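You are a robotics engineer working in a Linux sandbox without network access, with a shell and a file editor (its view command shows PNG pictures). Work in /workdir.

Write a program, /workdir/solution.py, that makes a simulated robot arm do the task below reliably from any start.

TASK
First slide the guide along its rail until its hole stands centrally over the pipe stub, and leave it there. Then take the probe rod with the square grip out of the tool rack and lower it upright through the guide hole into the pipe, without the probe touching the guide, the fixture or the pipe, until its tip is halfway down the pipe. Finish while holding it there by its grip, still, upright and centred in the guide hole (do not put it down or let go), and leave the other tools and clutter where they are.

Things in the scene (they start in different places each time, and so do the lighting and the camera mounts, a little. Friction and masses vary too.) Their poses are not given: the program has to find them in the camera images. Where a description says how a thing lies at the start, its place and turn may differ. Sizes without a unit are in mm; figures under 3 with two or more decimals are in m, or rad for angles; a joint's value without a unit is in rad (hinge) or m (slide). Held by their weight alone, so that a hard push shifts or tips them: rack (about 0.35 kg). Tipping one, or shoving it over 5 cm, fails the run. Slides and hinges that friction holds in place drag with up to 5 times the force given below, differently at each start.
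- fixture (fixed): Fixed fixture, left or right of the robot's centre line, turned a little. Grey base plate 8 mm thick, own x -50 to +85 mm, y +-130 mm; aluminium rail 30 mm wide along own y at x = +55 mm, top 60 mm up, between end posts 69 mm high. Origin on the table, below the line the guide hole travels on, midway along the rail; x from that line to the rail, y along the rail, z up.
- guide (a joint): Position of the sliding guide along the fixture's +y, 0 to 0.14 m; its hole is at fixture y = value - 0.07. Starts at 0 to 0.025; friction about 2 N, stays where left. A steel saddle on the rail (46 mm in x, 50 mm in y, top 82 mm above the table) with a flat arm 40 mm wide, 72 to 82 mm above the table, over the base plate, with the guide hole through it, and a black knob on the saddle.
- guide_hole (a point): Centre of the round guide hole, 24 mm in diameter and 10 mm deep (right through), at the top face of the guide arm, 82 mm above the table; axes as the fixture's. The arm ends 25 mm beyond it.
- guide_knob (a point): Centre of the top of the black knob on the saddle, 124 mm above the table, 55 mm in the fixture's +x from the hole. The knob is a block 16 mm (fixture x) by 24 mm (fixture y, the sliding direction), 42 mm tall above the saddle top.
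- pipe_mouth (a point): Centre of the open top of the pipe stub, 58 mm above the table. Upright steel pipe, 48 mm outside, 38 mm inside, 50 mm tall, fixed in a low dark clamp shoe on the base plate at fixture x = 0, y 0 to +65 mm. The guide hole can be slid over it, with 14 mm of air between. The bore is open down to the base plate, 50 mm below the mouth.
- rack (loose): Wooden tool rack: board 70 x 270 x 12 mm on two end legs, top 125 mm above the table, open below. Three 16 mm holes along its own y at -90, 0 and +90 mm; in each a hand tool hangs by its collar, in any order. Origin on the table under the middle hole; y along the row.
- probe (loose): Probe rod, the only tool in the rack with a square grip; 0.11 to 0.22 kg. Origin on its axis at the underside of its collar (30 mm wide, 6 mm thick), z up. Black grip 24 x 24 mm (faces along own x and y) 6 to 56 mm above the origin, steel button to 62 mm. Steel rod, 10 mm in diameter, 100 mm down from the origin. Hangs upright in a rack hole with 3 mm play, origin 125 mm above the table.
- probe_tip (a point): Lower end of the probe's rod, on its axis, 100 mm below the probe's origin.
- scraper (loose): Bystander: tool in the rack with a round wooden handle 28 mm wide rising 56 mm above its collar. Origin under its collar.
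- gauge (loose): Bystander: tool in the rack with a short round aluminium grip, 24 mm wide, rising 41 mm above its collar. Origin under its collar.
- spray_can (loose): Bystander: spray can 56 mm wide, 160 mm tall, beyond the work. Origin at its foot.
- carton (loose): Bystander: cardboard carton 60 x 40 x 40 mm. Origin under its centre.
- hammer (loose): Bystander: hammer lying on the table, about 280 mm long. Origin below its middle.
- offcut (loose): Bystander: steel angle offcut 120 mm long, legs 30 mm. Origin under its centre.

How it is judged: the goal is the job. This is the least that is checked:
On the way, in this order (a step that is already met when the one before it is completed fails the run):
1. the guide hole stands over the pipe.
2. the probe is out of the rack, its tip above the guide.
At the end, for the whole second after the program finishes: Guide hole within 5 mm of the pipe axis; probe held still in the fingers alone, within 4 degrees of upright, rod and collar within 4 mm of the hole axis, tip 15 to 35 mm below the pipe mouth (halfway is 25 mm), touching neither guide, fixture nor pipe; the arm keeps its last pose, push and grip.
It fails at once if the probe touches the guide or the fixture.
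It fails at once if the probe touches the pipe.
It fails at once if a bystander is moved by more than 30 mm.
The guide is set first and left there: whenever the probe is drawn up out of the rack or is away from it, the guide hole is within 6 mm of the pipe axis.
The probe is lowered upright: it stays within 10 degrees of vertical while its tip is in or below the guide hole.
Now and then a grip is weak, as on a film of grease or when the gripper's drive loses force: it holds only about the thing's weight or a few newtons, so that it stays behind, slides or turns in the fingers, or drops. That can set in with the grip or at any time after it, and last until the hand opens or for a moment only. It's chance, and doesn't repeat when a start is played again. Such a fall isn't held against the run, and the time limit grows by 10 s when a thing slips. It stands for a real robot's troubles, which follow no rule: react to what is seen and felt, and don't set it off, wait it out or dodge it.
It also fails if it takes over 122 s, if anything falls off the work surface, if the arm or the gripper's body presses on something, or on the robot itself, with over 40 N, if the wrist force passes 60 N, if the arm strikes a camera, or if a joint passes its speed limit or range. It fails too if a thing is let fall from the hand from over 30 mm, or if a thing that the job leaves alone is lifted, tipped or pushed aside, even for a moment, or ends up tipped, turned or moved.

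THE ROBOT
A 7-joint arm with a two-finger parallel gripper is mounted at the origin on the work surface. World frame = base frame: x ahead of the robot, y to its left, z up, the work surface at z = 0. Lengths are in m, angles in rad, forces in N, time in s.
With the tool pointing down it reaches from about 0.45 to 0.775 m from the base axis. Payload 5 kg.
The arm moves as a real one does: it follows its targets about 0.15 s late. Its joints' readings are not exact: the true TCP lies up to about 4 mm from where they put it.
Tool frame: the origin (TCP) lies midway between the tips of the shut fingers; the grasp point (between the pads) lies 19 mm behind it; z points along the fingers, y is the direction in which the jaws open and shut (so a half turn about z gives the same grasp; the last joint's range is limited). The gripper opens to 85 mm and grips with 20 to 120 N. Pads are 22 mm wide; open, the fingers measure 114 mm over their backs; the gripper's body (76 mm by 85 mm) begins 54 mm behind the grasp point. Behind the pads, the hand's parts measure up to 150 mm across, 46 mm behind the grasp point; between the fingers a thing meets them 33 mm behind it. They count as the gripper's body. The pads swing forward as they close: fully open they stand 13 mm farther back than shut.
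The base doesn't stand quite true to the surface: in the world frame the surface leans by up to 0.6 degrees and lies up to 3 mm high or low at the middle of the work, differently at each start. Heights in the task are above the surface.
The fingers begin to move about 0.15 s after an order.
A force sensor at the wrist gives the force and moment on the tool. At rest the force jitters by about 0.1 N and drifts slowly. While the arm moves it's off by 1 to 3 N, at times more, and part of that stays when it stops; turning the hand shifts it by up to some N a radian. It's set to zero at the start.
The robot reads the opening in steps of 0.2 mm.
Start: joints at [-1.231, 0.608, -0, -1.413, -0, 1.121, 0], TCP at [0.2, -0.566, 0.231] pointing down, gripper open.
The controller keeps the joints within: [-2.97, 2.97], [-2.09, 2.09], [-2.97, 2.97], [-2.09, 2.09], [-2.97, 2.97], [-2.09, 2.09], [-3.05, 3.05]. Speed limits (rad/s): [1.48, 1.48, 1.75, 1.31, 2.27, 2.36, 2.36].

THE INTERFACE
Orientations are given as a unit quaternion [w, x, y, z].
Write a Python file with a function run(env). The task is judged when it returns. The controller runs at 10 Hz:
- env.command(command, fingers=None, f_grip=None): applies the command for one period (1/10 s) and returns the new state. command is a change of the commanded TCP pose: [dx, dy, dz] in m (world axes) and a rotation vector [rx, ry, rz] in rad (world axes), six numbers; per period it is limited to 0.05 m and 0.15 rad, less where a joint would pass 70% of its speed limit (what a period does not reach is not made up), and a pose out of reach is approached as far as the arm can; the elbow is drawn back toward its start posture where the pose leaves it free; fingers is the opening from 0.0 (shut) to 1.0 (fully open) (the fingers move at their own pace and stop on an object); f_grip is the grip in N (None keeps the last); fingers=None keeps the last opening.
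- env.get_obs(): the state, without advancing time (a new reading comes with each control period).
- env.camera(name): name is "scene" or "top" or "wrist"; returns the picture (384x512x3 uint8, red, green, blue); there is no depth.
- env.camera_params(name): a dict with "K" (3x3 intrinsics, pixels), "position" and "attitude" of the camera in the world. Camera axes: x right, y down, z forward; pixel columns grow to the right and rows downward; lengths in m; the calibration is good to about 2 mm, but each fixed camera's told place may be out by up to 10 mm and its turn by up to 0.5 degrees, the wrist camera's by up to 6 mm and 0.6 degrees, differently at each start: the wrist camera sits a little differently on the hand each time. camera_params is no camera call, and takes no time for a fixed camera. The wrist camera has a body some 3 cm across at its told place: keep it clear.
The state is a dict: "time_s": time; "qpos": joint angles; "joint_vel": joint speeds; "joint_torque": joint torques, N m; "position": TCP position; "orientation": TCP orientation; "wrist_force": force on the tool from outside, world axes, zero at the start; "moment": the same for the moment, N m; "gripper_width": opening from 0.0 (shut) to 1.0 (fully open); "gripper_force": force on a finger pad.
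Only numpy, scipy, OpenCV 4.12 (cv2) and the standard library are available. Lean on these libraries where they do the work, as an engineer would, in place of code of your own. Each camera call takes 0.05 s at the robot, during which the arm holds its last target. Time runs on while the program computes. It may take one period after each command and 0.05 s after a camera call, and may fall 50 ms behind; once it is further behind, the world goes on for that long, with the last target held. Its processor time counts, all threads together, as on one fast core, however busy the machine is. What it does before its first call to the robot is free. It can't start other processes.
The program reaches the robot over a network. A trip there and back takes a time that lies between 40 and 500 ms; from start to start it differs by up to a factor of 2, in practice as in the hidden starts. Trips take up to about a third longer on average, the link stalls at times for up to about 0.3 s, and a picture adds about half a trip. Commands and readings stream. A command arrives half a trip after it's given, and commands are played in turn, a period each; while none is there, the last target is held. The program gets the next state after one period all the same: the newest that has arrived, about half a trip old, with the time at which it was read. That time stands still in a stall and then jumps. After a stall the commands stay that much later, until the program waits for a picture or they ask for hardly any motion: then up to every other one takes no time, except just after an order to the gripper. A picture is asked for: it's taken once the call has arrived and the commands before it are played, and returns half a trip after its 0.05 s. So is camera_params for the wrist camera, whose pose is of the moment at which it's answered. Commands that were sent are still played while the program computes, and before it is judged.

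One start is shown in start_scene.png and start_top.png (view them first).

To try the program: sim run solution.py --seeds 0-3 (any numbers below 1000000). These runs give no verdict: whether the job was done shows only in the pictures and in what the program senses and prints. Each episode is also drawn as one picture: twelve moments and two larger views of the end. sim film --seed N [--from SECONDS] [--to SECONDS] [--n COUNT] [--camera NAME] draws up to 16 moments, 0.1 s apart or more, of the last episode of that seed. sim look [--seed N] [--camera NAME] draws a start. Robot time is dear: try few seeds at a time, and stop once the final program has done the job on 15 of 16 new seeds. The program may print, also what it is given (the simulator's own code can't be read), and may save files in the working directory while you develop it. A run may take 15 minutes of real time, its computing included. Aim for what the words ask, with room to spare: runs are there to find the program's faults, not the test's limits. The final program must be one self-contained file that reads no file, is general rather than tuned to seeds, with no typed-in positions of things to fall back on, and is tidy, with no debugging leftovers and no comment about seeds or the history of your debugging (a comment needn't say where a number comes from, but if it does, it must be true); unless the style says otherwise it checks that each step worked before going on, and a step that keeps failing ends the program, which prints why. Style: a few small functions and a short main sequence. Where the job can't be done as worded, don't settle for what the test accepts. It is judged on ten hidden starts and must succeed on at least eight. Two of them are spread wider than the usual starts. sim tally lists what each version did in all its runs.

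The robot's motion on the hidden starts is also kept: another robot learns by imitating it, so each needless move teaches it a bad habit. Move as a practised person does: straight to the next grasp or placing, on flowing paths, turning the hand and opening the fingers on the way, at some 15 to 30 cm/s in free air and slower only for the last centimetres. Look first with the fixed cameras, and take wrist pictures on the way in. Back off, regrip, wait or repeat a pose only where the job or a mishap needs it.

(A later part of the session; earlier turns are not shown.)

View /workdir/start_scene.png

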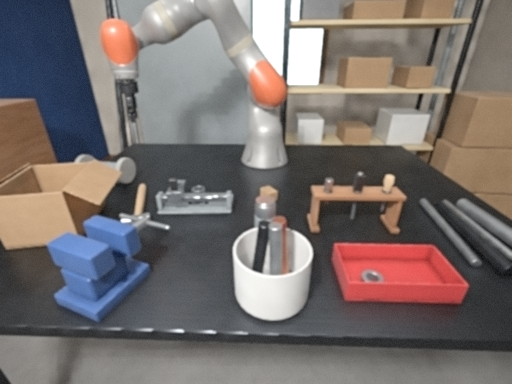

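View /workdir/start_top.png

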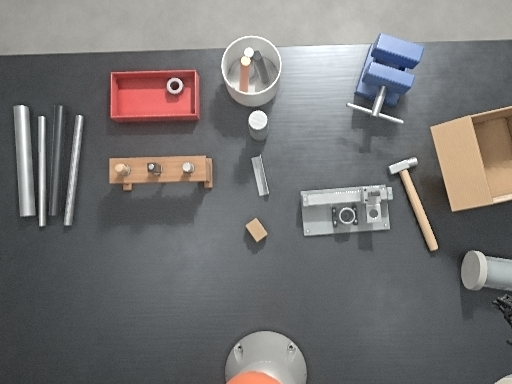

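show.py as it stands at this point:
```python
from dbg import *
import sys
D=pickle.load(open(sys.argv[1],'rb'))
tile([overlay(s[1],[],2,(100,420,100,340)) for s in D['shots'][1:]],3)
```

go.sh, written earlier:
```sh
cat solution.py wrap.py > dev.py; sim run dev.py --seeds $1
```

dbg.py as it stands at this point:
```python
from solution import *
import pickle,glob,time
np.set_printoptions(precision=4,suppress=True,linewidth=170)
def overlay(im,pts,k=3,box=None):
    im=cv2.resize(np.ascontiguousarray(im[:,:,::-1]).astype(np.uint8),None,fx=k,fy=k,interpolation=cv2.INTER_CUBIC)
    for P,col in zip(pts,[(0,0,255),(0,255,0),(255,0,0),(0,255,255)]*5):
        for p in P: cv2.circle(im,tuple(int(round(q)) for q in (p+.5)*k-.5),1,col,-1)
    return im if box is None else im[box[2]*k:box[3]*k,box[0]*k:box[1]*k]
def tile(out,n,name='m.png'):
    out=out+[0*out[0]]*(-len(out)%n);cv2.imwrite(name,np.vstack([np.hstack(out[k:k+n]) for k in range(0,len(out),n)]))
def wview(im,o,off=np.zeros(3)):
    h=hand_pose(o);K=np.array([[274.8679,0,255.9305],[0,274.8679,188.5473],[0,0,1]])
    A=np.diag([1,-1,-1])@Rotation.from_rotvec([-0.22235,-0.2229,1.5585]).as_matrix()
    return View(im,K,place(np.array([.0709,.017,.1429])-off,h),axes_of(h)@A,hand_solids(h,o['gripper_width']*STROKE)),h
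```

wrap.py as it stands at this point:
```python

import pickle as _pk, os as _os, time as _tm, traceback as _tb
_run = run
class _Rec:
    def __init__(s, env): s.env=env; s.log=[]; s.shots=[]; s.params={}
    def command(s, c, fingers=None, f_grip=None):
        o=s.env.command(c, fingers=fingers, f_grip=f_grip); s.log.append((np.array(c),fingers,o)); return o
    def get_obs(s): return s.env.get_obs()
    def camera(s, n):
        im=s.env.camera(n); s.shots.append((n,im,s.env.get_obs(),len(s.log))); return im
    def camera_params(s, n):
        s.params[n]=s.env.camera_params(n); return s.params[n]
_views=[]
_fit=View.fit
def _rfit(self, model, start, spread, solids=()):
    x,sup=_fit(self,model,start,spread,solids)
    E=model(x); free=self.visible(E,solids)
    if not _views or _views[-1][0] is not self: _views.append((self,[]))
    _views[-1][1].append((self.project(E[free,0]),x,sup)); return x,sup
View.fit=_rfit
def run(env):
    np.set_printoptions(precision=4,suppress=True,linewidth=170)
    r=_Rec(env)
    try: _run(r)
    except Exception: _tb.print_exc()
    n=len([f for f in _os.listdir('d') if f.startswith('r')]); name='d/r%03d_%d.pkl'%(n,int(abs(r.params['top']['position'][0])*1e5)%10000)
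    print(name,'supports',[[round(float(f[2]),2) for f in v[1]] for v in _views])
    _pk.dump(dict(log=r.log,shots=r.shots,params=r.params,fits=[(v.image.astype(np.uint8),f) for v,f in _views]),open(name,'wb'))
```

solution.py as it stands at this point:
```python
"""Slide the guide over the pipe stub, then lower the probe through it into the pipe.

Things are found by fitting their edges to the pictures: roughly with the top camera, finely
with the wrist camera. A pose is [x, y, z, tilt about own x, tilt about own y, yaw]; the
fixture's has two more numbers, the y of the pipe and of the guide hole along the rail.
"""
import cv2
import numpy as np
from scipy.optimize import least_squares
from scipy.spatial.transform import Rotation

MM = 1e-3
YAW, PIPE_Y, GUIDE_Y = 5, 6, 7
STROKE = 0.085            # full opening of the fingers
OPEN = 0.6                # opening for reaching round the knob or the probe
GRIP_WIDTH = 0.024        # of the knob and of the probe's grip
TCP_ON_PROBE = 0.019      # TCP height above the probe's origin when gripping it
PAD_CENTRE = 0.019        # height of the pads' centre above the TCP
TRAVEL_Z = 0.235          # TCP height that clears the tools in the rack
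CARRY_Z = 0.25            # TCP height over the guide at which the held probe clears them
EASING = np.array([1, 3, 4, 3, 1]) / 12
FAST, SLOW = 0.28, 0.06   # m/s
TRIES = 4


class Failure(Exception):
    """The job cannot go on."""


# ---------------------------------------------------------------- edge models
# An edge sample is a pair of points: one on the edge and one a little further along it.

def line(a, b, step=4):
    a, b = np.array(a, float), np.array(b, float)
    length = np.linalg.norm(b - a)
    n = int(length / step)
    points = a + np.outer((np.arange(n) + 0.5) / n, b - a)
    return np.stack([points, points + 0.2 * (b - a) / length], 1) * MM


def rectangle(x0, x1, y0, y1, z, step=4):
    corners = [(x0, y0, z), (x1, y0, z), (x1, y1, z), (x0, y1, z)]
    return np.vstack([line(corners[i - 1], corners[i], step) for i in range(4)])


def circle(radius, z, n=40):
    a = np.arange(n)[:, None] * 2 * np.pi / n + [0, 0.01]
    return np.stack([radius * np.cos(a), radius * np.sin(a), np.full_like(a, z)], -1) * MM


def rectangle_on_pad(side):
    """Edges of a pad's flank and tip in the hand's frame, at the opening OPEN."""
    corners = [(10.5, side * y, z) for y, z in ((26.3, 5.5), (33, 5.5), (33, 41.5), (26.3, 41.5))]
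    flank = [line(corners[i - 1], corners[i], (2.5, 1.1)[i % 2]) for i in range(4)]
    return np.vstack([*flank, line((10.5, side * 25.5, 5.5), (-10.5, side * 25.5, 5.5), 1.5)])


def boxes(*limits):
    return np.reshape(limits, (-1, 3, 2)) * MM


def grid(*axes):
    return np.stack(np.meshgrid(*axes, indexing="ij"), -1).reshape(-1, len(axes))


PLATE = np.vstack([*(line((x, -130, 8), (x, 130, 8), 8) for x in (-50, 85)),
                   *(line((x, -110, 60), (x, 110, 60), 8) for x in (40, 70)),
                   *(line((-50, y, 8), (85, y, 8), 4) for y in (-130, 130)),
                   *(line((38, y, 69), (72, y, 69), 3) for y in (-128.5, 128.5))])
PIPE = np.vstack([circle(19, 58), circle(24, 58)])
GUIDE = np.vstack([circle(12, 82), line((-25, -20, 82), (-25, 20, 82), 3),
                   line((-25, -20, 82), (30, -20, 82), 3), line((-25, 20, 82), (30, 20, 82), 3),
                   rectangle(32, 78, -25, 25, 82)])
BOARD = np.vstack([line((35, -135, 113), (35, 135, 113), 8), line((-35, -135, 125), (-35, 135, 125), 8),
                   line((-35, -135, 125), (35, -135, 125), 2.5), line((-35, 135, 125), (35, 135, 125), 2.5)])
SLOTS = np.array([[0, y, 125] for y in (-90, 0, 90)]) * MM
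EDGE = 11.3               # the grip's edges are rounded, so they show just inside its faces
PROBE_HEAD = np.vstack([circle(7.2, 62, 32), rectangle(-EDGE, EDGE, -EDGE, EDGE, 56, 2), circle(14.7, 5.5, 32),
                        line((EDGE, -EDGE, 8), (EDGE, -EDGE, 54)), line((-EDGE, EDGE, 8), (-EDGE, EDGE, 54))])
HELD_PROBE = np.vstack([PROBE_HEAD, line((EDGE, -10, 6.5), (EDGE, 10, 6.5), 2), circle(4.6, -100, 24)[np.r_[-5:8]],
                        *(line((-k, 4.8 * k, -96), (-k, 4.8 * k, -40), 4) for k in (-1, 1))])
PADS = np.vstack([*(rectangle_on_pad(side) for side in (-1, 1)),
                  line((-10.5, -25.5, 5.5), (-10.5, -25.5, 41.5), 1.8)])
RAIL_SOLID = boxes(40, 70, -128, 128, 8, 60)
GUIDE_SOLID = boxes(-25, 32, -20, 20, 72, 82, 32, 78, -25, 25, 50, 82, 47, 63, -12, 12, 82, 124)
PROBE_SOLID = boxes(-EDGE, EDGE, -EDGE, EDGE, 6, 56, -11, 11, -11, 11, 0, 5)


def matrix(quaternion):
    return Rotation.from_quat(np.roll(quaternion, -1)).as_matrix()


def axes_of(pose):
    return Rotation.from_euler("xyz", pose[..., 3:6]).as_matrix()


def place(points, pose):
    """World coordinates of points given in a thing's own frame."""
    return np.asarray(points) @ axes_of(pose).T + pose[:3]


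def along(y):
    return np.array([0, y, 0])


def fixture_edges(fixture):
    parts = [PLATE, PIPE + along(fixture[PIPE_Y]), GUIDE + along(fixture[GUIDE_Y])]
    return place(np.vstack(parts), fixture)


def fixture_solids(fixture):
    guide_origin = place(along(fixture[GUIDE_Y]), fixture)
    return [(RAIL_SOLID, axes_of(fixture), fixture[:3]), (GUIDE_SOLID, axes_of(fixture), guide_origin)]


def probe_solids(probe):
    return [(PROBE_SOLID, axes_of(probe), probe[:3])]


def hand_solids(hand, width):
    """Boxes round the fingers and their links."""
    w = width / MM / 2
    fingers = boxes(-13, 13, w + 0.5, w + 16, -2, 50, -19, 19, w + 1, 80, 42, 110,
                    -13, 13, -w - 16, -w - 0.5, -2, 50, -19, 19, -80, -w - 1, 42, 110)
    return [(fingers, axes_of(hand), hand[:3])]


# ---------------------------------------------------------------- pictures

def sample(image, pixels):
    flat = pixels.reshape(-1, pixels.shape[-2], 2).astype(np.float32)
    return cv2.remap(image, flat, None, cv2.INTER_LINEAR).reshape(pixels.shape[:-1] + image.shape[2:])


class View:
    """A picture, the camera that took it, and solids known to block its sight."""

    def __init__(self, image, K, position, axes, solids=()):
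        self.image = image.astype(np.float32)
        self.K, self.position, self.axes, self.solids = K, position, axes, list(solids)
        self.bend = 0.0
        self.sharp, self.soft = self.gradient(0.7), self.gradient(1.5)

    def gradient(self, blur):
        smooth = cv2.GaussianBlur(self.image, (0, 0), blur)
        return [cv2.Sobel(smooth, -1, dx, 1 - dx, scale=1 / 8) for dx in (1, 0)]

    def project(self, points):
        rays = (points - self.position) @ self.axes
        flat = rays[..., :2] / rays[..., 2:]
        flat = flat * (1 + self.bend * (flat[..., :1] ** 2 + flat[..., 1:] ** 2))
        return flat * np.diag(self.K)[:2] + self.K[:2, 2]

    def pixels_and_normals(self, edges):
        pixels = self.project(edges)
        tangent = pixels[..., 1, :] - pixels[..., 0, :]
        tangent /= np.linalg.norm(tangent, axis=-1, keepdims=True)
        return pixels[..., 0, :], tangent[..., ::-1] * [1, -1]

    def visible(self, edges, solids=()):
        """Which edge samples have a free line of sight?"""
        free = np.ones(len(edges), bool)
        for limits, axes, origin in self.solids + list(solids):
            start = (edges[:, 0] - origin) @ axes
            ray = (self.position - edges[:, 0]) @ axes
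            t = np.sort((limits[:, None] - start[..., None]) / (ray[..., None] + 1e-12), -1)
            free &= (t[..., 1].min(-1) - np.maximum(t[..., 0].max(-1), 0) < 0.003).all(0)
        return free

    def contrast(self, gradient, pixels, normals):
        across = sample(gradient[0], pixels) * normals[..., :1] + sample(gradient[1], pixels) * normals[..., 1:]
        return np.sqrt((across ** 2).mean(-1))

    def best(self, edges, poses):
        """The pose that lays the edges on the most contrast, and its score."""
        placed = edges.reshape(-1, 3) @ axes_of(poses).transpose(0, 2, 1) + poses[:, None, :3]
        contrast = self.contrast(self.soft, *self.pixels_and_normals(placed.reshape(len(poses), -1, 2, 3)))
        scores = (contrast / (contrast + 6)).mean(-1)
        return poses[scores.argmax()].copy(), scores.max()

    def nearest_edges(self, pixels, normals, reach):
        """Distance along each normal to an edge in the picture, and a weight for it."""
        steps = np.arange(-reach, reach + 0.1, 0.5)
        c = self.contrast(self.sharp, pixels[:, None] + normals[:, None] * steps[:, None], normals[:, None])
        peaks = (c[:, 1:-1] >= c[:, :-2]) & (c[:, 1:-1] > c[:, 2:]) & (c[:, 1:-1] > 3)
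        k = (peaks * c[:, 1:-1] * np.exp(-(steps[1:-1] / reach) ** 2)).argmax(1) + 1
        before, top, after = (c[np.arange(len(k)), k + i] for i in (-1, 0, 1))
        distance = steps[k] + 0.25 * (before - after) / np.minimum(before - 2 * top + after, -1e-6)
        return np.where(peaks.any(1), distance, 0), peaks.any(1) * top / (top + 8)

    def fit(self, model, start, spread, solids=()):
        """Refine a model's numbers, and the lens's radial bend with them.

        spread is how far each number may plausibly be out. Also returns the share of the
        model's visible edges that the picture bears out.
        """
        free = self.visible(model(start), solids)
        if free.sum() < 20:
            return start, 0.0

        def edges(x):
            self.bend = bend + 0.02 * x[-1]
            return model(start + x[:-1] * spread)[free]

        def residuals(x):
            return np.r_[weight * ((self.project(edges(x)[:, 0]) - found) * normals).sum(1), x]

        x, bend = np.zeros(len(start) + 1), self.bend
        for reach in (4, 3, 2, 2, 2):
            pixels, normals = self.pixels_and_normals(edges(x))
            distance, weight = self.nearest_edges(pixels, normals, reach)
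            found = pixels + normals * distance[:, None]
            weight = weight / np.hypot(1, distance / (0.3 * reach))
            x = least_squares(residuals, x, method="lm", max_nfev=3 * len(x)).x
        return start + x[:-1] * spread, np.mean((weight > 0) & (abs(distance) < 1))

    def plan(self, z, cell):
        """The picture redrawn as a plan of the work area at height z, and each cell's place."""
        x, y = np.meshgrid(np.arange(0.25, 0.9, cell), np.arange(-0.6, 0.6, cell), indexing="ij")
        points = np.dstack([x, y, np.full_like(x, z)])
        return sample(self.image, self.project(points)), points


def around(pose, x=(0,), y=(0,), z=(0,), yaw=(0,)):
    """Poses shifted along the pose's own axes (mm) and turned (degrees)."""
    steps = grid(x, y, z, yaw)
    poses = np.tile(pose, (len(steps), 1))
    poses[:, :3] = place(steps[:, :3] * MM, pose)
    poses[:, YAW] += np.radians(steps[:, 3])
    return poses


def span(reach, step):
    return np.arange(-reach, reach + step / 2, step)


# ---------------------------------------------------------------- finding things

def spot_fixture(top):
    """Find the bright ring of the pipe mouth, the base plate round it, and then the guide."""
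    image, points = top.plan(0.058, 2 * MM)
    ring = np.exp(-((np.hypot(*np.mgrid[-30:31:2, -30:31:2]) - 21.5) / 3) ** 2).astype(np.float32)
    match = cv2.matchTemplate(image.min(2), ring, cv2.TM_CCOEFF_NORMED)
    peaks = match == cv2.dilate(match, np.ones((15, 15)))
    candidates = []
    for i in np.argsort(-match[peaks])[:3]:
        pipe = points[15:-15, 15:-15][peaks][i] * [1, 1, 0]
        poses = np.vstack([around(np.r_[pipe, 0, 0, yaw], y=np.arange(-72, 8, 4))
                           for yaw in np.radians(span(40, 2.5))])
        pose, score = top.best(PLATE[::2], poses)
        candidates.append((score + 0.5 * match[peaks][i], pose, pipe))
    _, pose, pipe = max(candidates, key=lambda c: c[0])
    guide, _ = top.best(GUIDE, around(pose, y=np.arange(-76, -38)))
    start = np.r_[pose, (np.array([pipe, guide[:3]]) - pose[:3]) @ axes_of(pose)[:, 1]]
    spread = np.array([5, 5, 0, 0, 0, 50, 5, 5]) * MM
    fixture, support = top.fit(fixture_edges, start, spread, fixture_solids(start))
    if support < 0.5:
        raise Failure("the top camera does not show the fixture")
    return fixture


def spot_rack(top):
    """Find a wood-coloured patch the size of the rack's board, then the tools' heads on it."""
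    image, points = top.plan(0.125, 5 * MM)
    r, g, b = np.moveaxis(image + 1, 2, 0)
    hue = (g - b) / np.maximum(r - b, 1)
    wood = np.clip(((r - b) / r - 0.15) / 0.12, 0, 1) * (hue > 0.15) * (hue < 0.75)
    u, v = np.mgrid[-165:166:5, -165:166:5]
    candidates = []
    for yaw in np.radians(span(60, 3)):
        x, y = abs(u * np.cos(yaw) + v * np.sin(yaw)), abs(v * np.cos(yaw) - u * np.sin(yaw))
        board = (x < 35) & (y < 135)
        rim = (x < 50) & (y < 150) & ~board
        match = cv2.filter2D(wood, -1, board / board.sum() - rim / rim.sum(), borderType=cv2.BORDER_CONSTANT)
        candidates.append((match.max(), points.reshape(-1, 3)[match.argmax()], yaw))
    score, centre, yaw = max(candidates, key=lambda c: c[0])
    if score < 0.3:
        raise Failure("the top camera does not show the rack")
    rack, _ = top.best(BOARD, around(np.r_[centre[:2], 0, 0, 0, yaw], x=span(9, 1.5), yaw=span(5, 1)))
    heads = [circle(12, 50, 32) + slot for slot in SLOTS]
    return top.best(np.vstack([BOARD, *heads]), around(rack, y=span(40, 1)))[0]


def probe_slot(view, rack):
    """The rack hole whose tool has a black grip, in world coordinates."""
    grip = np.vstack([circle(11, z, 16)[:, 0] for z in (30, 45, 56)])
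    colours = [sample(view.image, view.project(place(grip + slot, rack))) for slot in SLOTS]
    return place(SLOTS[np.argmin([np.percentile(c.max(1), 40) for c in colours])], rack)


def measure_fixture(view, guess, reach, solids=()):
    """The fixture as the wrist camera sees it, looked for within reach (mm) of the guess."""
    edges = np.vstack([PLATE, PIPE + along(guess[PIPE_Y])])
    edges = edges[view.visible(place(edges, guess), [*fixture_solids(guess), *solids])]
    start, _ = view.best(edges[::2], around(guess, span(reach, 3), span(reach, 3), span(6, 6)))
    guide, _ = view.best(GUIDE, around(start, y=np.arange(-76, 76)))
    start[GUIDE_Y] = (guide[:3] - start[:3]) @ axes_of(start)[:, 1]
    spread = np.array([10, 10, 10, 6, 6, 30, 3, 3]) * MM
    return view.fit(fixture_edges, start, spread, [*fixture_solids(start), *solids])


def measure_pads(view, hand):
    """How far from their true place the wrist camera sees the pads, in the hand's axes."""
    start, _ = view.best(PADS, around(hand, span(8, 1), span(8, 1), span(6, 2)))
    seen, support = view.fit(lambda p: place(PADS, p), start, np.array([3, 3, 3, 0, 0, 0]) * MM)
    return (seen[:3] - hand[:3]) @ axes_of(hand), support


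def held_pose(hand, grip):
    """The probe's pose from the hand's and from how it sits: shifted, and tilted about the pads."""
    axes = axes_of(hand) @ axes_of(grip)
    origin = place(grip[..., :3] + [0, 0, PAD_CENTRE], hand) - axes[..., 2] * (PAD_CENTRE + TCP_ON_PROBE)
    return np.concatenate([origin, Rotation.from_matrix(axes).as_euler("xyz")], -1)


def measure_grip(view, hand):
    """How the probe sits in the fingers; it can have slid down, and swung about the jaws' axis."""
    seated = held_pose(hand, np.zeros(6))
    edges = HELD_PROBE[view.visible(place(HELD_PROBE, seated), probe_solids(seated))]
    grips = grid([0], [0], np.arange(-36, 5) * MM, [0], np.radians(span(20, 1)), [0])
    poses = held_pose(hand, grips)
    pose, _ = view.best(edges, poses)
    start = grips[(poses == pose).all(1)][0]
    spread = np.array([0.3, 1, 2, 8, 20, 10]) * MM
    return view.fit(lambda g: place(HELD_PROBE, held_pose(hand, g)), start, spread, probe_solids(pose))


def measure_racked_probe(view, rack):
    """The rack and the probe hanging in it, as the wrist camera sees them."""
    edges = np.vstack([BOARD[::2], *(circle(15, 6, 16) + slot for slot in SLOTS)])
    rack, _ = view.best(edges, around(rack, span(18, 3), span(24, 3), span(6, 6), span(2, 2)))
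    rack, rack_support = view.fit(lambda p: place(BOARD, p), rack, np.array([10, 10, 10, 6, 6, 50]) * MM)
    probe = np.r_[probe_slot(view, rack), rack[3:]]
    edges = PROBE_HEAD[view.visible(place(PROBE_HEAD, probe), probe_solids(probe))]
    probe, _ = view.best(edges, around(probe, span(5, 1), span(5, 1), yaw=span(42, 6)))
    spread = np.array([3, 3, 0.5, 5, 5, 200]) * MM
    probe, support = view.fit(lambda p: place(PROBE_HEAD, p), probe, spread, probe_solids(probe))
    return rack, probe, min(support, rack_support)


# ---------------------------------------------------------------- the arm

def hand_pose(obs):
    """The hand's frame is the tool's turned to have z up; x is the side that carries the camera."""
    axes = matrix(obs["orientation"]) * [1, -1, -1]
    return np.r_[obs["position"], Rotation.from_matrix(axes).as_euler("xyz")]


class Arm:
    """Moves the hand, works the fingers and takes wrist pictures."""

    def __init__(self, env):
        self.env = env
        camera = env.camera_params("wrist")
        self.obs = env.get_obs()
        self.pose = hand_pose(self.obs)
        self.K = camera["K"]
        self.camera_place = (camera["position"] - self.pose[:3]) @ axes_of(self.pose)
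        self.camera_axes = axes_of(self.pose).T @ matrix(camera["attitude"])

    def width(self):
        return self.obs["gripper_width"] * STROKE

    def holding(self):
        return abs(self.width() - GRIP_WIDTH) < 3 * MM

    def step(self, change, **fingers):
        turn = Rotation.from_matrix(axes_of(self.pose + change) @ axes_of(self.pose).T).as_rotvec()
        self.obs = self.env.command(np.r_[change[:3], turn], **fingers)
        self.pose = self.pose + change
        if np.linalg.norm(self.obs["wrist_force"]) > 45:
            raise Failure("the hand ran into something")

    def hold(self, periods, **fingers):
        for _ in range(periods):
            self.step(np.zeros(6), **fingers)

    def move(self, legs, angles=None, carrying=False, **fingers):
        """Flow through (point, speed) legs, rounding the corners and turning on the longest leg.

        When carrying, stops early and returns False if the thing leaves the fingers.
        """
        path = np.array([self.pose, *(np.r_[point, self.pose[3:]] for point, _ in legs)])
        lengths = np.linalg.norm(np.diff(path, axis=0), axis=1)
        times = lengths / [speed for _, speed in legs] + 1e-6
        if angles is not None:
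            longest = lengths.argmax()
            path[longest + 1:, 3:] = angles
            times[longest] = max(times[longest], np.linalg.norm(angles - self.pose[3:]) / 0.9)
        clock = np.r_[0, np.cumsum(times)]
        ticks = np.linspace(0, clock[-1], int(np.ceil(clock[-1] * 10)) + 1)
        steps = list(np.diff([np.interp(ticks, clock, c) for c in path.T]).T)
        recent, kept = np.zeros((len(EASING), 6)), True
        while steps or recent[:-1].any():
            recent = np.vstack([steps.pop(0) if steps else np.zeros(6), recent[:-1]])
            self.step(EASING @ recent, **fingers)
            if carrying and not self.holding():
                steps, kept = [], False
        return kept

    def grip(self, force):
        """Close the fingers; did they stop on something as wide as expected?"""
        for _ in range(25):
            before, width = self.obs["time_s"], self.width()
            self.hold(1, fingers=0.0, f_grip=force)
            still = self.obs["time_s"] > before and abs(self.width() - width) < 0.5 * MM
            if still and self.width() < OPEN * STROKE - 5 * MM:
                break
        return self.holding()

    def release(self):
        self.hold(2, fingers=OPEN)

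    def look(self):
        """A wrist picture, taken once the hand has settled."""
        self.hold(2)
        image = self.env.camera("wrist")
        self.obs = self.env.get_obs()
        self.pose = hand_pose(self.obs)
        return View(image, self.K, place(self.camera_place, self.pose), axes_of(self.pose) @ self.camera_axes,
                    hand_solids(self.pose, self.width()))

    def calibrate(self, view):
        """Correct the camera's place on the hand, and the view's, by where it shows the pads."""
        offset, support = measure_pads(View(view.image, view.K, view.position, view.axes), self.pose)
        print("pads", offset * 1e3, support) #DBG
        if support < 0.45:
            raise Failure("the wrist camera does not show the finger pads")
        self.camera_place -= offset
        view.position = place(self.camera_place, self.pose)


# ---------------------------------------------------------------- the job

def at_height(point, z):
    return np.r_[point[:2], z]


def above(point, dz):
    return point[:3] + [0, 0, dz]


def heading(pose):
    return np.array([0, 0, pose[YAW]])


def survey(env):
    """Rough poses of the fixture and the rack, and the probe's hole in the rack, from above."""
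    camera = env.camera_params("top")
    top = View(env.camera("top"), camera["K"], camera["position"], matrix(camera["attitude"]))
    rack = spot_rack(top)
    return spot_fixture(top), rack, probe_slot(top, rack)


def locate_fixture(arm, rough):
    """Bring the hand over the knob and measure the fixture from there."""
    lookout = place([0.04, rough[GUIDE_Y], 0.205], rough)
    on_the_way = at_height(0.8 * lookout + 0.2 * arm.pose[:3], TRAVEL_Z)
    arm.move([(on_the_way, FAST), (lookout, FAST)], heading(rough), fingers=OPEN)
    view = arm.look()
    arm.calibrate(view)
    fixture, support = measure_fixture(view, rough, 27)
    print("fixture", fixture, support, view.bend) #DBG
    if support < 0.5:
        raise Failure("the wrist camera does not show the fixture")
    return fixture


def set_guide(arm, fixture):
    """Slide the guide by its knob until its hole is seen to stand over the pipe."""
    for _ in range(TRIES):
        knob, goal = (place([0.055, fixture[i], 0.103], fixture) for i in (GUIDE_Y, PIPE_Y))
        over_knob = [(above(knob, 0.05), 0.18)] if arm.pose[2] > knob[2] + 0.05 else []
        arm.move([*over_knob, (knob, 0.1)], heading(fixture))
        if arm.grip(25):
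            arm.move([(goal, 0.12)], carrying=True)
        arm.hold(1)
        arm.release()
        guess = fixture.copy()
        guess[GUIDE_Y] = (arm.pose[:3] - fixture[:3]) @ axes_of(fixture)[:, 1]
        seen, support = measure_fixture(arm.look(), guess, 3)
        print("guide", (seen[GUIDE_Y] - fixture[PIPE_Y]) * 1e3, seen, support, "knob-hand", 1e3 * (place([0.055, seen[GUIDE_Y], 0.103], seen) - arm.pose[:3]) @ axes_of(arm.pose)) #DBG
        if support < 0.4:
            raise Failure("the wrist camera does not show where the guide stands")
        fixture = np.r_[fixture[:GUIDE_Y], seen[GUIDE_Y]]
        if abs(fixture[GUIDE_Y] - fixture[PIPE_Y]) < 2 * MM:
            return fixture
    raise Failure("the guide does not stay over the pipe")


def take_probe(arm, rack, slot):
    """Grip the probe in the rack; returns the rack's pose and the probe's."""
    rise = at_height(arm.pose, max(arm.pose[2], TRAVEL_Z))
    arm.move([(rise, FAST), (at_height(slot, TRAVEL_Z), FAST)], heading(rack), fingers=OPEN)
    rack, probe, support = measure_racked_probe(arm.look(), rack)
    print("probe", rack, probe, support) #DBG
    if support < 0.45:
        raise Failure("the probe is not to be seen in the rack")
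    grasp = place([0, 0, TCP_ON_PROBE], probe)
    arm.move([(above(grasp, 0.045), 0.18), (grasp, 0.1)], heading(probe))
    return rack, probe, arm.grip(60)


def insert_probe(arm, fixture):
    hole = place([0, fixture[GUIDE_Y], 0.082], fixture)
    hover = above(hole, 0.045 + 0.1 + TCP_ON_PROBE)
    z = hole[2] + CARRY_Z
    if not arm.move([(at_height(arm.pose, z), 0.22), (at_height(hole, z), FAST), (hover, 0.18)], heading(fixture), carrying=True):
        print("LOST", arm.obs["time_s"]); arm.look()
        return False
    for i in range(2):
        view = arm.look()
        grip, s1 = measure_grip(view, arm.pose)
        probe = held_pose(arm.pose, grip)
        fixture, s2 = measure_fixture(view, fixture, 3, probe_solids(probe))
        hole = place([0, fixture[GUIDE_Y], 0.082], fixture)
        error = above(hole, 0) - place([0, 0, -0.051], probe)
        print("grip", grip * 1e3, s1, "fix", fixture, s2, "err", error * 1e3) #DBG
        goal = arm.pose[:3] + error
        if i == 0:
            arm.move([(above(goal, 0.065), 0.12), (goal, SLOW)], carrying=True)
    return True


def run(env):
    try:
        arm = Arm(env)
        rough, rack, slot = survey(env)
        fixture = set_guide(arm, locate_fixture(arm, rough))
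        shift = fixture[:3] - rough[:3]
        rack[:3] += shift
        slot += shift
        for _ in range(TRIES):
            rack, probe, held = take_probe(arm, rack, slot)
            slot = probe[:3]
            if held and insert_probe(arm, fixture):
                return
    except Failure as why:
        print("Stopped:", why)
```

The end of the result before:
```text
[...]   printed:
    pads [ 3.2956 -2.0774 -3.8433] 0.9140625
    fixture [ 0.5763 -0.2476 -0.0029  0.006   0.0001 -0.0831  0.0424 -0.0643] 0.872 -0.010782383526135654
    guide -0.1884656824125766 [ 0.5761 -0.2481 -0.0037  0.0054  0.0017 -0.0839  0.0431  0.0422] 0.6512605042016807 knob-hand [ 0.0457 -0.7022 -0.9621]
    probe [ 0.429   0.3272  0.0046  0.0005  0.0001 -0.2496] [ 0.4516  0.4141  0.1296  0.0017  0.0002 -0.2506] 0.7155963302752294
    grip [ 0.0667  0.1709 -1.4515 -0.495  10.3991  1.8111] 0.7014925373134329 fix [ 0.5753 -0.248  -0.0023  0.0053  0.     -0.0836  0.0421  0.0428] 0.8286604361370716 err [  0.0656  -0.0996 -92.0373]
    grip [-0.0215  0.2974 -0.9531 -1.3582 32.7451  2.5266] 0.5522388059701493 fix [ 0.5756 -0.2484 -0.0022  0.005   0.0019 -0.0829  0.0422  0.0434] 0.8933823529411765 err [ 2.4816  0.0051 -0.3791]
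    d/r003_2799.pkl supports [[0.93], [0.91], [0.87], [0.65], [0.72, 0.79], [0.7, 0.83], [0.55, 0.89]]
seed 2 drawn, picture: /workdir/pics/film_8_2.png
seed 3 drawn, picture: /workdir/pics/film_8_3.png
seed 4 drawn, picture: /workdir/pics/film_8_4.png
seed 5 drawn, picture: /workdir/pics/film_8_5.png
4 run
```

```bash
cd /workdir; cat > show.py <<'E'
from dbg import *
import sys
out=[]
for a in sys.argv[1:]:
    f,*k=a.split(':');D=pickle.load(open(glob.glob('d/r%03d_*'%int(f))[0],'rb'))
    for i in (map(int,k) if k else range(2,len(D['fits']))):
        im,F=D['fits'][i];out.append(overlay(im,[p[0] for p in F],2,(20,500,70,340)))
tile(out,2)
E
python3 show.py 2:2:3:4 1:2:4 3:4:5:6
```

View /workdir/m.png

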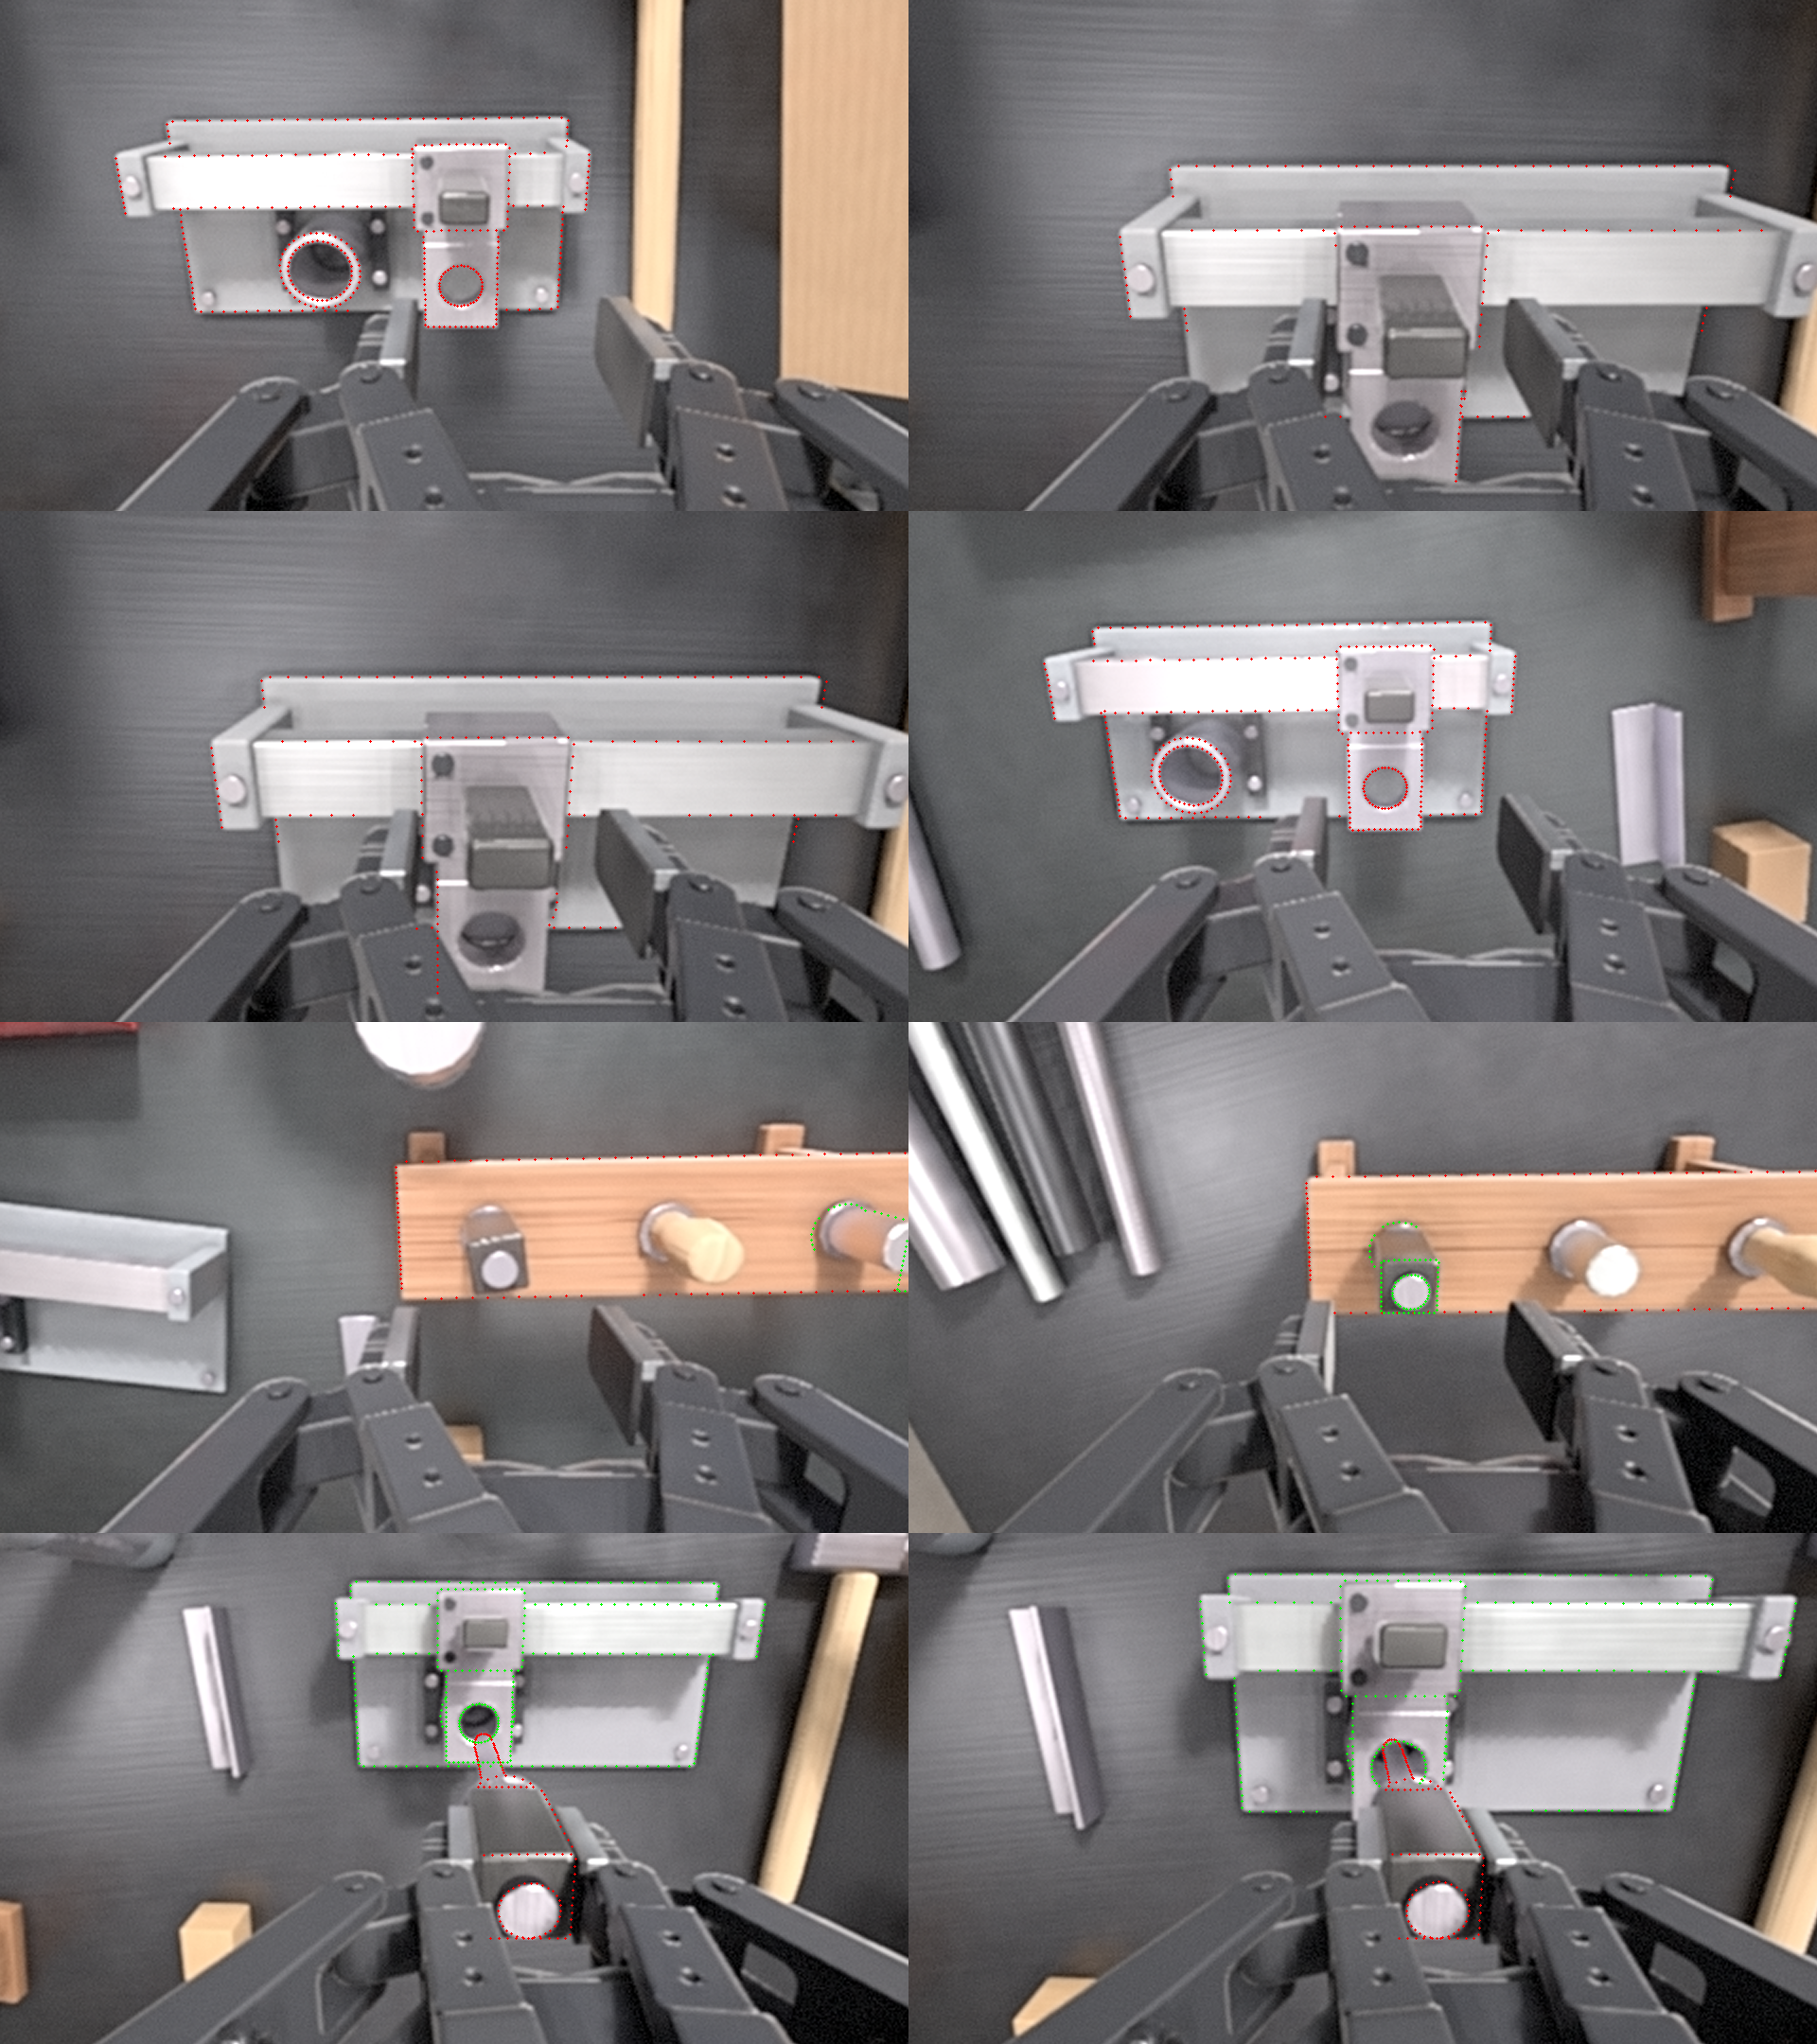

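```bash
cd /workdir; python3 - <<'E'
s=open('solution.py').read()
s=s.replace('''    return cv2.remap(image, flat, None, cv2.INTER_LINEAR).reshape(pixels.shape[:-1] + image.shape[2:])''','''    values = cv2.remap(image, flat, None, cv2.INTER_LINEAR, borderValue=(outside,) * 3)
    return values.reshape(pixels.shape[:-1] + image.shape[2:])''').replace("def sample(image, pixels):","def sample(image, pixels, outside=0):")
s=s.replace("view.project(place(grip + slot, rack))) for","view.project(place(grip + slot, rack)), 255) for")
s=s.replace("position, axes, solids=()):","position, axes, bend=0.0, solids=()):").replace("        self.bend = 0.0\n","")
s=s.replace("self.K, self.position, self.axes, self.solids = K, position, axes, list(solids)","self.K, self.position, self.axes, self.bend, self.solids = K, position, axes, bend, list(solids)")
s=s.replace('''        self.K = camera["K"]
''','''        self.K, self.bend = camera["K"], 0.0
''').replace("                    hand_solids(self.pose, self.width()))","                    self.bend, hand_solids(self.pose, self.width()))")
s=s.replace("circle(4.6, -100, 24)","circle(4.8, -97, 24)").replace("4.8 * k, -96)","4.8 * k, -94)")
s=s.replace('''def measure_grip(view, hand):''','''def measure_grip(view, hand, solids):''').replace("view.visible(place(HELD_PROBE, seated), probe_solids(seated))","view.visible(place(HELD_PROBE, seated), probe_solids(seated) + solids)").replace("start, spread, probe_solids(pose))","start, spread, probe_solids(pose) + solids)")
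s=s.replace('''        raise Failure("the wrist camera does not show the fixture")
''','''        raise Failure("the wrist camera does not show the fixture")
    arm.bend = view.bend
''')
s=s.replace('''def fixture_edges(''','''def guide_hole(fixture):
    return place([0, fixture[GUIDE_Y], 0.082], fixture)


def rail_y(point, fixture):
    return (point[:3] - fixture[:3]) @ axes_of(fixture)[:, 1]


def fixture_edges(''')
s=s.replace("start = np.r_[pose, (np.array([pipe, guide[:3]]) - pose[:3]) @ axes_of(pose)[:, 1]]","start = np.r_[pose, rail_y(pipe, pose), rail_y(guide, pose)]")
s=s.replace("start[GUIDE_Y] = (guide[:3] - start[:3]) @ axes_of(start)[:, 1]","start[GUIDE_Y] = rail_y(guide, start)")
s=s.replace('''        guess = fixture.copy()
        guess[GUIDE_Y] = (arm.pose[:3] - fixture[:3]) @ axes_of(fixture)[:, 1]
''','''        guess = np.r_[fixture[:GUIDE_Y], rail_y(arm.pose, fixture)]
''').replace("fixture = np.r_[fixture[:GUIDE_Y], seen[GUIDE_Y]]","fixture = np.r_[fixture[:GUIDE_Y], rail_y(guide_hole(seen), fixture)]").replace('print("guide", (seen[GUIDE_Y] - fixture[PIPE_Y]) * 1e3,','print("guide", (rail_y(guide_hole(seen), fixture) - fixture[PIPE_Y]) * 1e3, (seen[GUIDE_Y] - fixture[PIPE_Y]) * 1e3,')
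s=s.replace("fixture[PIPE_Y]) < 2 * MM","fixture[PIPE_Y]) < 2.5 * MM")
a=s.index('def take_probe')
s=s[:a]+'''def take_probe(arm, rack, slot):
    """Reach for the probe in the rack and grip it; returns the poses of both."""
    rise = at_height(arm.pose, max(arm.pose[2], TRAVEL_Z))
    arm.move([(rise, FAST), (at_height(slot, TRAVEL_Z), FAST)], heading(rack), fingers=OPEN)
    rack, probe, support = measure_racked_probe(arm.look(), rack)
    print("probe", rack, probe, support) #DBG
    if support < 0.45:
        raise Failure("the probe is not to be seen in the rack")
    grasp = place([0, 0, TCP_ON_PROBE], probe)
    arm.move([(above(grasp, 0.045), 0.18), (grasp, 0.1)], heading(probe))
    arm.grip(60)
    return rack, probe


def carry_probe(arm, fixture):
    """Draw the probe out of the rack and bring it over the guide; False if it was lost."""
    hover = above(guide_hole(fixture), HOVER + ROD + TCP_ON_PROBE)
    z = hover[2] + 0.085
    legs = [(at_height(arm.pose, z), 0.22), (at_height(hover, z), FAST), (hover, 0.18)]
    return arm.holding() and arm.move(legs, heading(fixture), carrying=True)


def insert_probe(arm, fixture):
    """Lower the probe into the pipe, allowing for any slip in the fingers; False if it was lost."""
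    grip = None
    for _ in range(2 * TRIES):
        view = arm.look()
        if not arm.holding():
            return False
        seen, grip_support = measure_grip(view, arm.pose, fixture_solids(fixture))
        if grip is None or abs(seen[2] - grip[2]) > 2 * MM or abs(seen[4] - grip[4]) > np.radians(1.5):
            grip = seen
        probe = held_pose(arm.pose, grip)
        fixture, support = measure_fixture(view, fixture, 3, probe_solids(probe))
        if min(support, grip_support) < 0.35:
            raise Failure("the wrist camera does not show the probe and the guide clearly")
        hole = guide_hole(fixture)
        lean = probe[4] if abs(probe[4]) > np.radians(2) else 0
        angles = arm.pose[3:] - [0, lean, 0]
        goal = hole - place([0, 0, DEPTH - ROD], held_pose(np.r_[0, 0, 0, angles], grip))
        error = goal - arm.pose[:3]
        print("grip", seen * 1e3, round(grip_support, 2), "fix", fixture, round(support, 2), "err", error * 1e3, lean) #DBG
        aside = np.linalg.norm(error[:2])
        if not lean and aside < 2 * MM and abs(error[2]) < 3 * MM:
            return True
        if -error[2] < DEPTH:
            legs = [(goal, 0.03)]
        elif lean or aside > 6 * MM:
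            legs = [(above(goal, DEPTH + HOVER), SLOW)]
        else:
            legs = [(above(goal, DEPTH + 0.02), 0.12), (goal, SLOW)]
        arm.move(legs, angles, carrying=True)
    raise Failure("the probe keeps shifting in the fingers")


def run(env):
    try:
        arm = Arm(env)
        rough, rack, slot = survey(env)
        fixture = set_guide(arm, locate_fixture(arm, rough))
        top_camera_error = rough[:3] - fixture[:3]
        rack[:3] -= top_camera_error
        slot -= top_camera_error
        for _ in range(TRIES):
            rack, slot = take_probe(arm, rack, slot)
            if carry_probe(arm, fixture) and insert_probe(arm, fixture):
                print("Done: the probe is held in the pipe.")
                return
            print("The probe slipped from the fingers.")
        raise Failure("the probe keeps slipping from the fingers")
    except Failure as why:
        print("Stopped:", why)
'''
s=s.replace("CARRY_Z = 0.25            # TCP height over the guide at which the held probe clears them\n","""ROD = 0.1                 # from the probe's origin down to its tip
HOVER = 0.045             # tip height over the guide before lowering; leaves room for a slip
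DEPTH = 0.049             # tip depth under the guide's top when halfway down the pipe
""")
open('solution.py','w').write(s)
s=open('dbg.py').read().replace("@A,hand_solids","@A,0.,hand_solids");open('dbg.py','w').write(s)
s=open('wrap.py').read().replace("free=self.visible(E,solids)","free=self.visible(model(start),solids)");open('wrap.py','w').write(s)
E
sh go.sh 3-4 | grep -v drawn;  sh go.sh 6-9 | grep -v drawn
```

```text
seed 3: ran (21.31 s, 0.74 s of it while the program computed)
  peaks (forces smoothed over 0.04 s; joint_speed as a share of its limit): {'wrist_N': 10.48, 'joint_speed': 0.41}
  printed:
    pads [-0.2599 -0.8285  1.4917] 0.6484375
    fixture [ 0.4907 -0.2975 -0.0022  0.0031 -0.0016  0.0402  0.0247 -0.0588] 0.8912466843501327 -0.020510011243566814
    guide -0.39034009462348906 1.8287882936489537 [ 0.4913 -0.2996 -0.0027  0.0045 -0.0047  0.0397  0.0241  0.0266] 0.7966804979253111 knob-hand [ 0.1391 -0.4544 -0.3248]
    probe [ 0.3969  0.2923 -0.0005  0.0019  0.0001  0.0194] [ 0.3988  0.202   0.1244  0.0028  0.0011 -0.032 ] 0.7857142857142857
    grip [-0.0401  0.4014 -1.9075  4.9513 -0.138  -1.2974] 0.69 fix [ 0.4899 -0.298  -0.0029  0.0064 -0.004   0.04    0.025   0.0261] 0.87 err [ -0.8828   0.0422 -92.7239] 0
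    grip [-0.052   0.4122 -2.0505  3.0837 -6.4743 -0.3278] 0.68 fix [ 0.4904 -0.2987 -0.0032  0.0067 -0.004   0.0394  0.0249  0.0266] 0.85 err [ 0.4528 -0.2173 -0.2355] 0
    Done: the probe is held in the pipe.
    d/r005_3071.pkl supports [[0.93], [0.65], [0.89], [0.8], [0.87, 0.79], [0.69, 0.87], [0.68, 0.85]]
seed 4: ran (22.67 s, 0.63 s of it while the program computed)
  peaks (forces smoothed over 0.04 s; joint_speed as a share of its limit): {'wrist_N': 14.73, 'joint_speed': 0.42}
  printed:
    pads [ 0.5493 -0.7582 -5.9026] 0.78125
    fixture [ 0.5621  0.2935  0.0031 -0.002   0.0073 -0.1562  0.0581 -0.0574] 0.896 -0.023968531248291614
    guide -0.7779402200997696 0.34312088020226755 [ 0.5641  0.2919  0.0035 -0.0049  0.0089 -0.1562  0.056   0.0585] 0.7530864197530864 knob-hand [ 2.2808 -0.7489  0.1361]
    probe [ 0.6445 -0.1245  0.0056 -0.0013  0.     -0.0148] [ 0.6472 -0.034   0.1305  0.0001  0.0014  0.1713] 0.7391304347826086
    grip [ 0.0092  0.5109 -2.289   1.6809 15.5523  0.991 ] 0.7 fix [ 0.5632  0.2928  0.0036 -0.0034  0.0098 -0.1541  0.0581  0.0584] 0.92 err [  2.6166  -0.4008 -91.2425] 0
    grip [-0.0471  0.6749 -1.9304  1.1358 28.1222  2.067 ] 0.67 fix [ 0.5634  0.2924  0.0031 -0.0068  0.0105 -0.1542  0.0579  0.0583] 0.85 err [ 0.265  -0.2584 -0.7208] 0
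    Done: the probe is held in the pipe.
    d/r006_2500.pkl supports [[0.92], [0.78], [0.9], [0.75], [0.74, 0.85], [0.7, 0.92], [0.67, 0.85]]
2 run
seed 6: ran (22.47 s, 0.81 s of it while the program computed)
  peaks (forces smoothed over 0.04 s; joint_speed as a share of its limit): {'wrist_N': 11.36, 'joint_speed': 0.49}
  printed:
    pads [-0.4034 -2.4363  3.6585] 0.7265625
    fixture [ 0.4055  0.2577  0.0041  0.004   0.0077 -0.0423  0.0032 -0.0668] 0.8493150684931506 -0.012022292706189023
    guide -0.48689905477058415 0.9801516124150027 [ 0.4069  0.2559  0.0051  0.0016  0.0105 -0.0426  0.0046  0.0041] 0.7458333333333333 knob-hand [ 1.7351 -0.4917  0.826 ]
    probe [ 0.4955 -0.143   0.0042  0.0008  0.0013 -0.0309] [ 0.4972 -0.1432  0.1292  0.0007  0.0018 -0.172 ] 0.8571428571428571
    grip [-0.0601  0.4922 -1.41    1.9865 14.8768 -2.0068] 0.65 fix [ 0.4055  0.2572  0.0038  0.0028  0.0096 -0.0402  0.0033  0.0043] 0.86 err [  1.6744   0.5352 -92.915 ] 0
    grip [-0.0753  0.4663 -1.3006 -0.0738 19.6033 -1.4608] 0.75 fix [ 0.406   0.2565  0.004   0.0016  0.0127 -0.0413  0.0027  0.0042] 0.86 err [ 0.7481 -0.5965  0.2509] 0
    Done: the probe is held in the pipe.
    d/r008_6208.pkl supports [[0.91], [0.73], [0.85], [0.75], [0.94, 0.86], [0.65, 0.86], [0.75, 0.86]]
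seed 7: ran (22.42 s, 0.92 s of it while the program computed)
  peaks (forces smoothed over 0.04 s; joint_speed as a share of its limit): {'wrist_N': 13.33, 'joint_speed': 0.31}
  printed:
    pads [-0.4484  1.2246  0.6757] 0.703125
    fixture [ 0.4748 -0.178   0.0005  0.0039  0.0026 -0.0969  0.0193 -0.0583] 0.875 -0.015550477665783706
    guide -0.3889075030348438 1.2386690861489191 [ 0.4763 -0.1798  0.0014  0.0038  0.0014 -0.0959  0.0196  0.0205] 0.8075313807531381 knob-hand [ 1.4783 -0.3346  0.9216]
    probe [0.5398 0.2292 0.0063 0.0007 0.0007 0.4365] [0.5785 0.1478 0.1312 0.0025 0.0015 0.6387] 0.8461538461538461
    grip [-0.0475  0.5109 -2.1476 -1.5186  3.1887 -1.6129] 0.73 fix [ 0.4744 -0.1784  0.0002  0.0037  0.0015 -0.0963  0.0194  0.02  ] 0.87 err [ -0.0627   0.3451 -92.1186] 0
    grip [-0.0424  0.4454 -2.2873 -1.639  -2.7534 -1.8278] 0.72 fix [ 0.4751 -0.1787  0.0002  0.0042  0.0031 -0.0968  0.0194  0.0202] 0.85 err [ 0.9063 -0.119   0.0345] 0
    Done: the probe is held in the pipe.
    d/r009_572.pkl supports [[0.92], [0.7], [0.88], [0.81], [0.88, 0.85], [0.73, 0.87], [0.72, 0.85]]
seed 8: ran (24.05 s, 0.88 s of it while the program computed)
  peaks (forces smoothed over 0.04 s; joint_speed as a share of its limit): {'wrist_N': 10.3, 'joint_speed': 0.43}
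  printed:
    pads [-2.036   1.6527  0.724 ] 0.8046875
    fixture [ 0.5132  0.2451 -0.0002 -0.0035  0.005   0.1166  0.0153 -0.0598] 0.8983516483516484 -0.02260099917609418
    guide -0.44883735151488546 0.6135664358719803 [ 0.5142  0.2441  0.0013 -0.0046  0.0065  0.1163  0.0153  0.016 ] 0.8541666666666666 knob-hand [ 0.9772 -0.4596  1.4491]
    probe [ 0.5389 -0.2709  0.0017 -0.0001  0.0003 -0.1821] [ 0.5235 -0.3588  0.1267 -0.001   0.0008 -0.2632] 0.8392857142857143
    grip [-0.0393  0.1374 -1.6999 -2.0404 13.3126 -2.4275] 0.7 fix [ 0.5126  0.2437 -0.0006 -0.0062  0.0039  0.1179  0.0152  0.0152] 0.88 err [  0.4945  -0.6701 -92.767 ] 0
    grip [ 0.0002  0.2453 -1.2897 -2.1124 19.9609 -0.4071] 0.67 fix [ 0.5132  0.2439 -0.0001 -0.0058  0.0043  0.119   0.015   0.0156] 0.89 err [0.591  0.6023 0.5702] 0
    Done: the probe is held in the pipe.
    d/r010_5403.pkl supports [[0.88], [0.8], [0.9], [0.85], [0.95, 0.84], [0.7, 0.88], [0.67, 0.89]]
seed 9: ran (20.95 s, 0.87 s of it while the program computed)
  peaks (forces smoothed over 0.04 s; joint_speed as a share of its limit): {'wrist_N': 6.55, 'joint_speed': 0.4}
  printed:
    pads [-0.5706 -3.0095  1.0896] 0.9375
    fixture [ 0.6044 -0.1589 -0.0017 -0.0004 -0.0004  0.1178  0.0316 -0.0517] 0.8567493112947658 -0.016596262063550003
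    guide -0.6899618498107489 0.5554950798515867 [ 0.6046 -0.16   -0.0004  0.0005  0.0029  0.1177  0.0328  0.0321] 0.689795918367347 knob-hand [ 0.4039 -0.7191  1.1655]
    probe [ 0.5733  0.154  -0.0002 -0.      0.0002 -0.1958] [ 0.5566  0.0666  0.1249  0.0003  0.0009 -0.1982] 0.8303571428571429
    grip [ 0.0454  0.3112 -0.4292 -2.3921  9.1     0.2699] 0.54 fix [ 0.6041 -0.1594 -0.0009 -0.0026  0.0003  0.1201  0.0314  0.0314] 0.87 err [  0.4769   0.1585 -92.7981] 0
    grip [-0.1066  0.5758 -0.4214 -0.6971 12.6918  1.4218] 0.57 fix [ 0.6038 -0.1597 -0.0009 -0.0045  0.0026  0.1191  0.031   0.0317] 0.86 err [-0.187   0.1509 -0.0569] 0
    Done: the probe is held in the pipe.
    d/r007_3918.pkl supports [[0.92], [0.94], [0.86], [0.69], [0.96, 0.83], [0.54, 0.87], [0.57, 0.86]]
4 run
```

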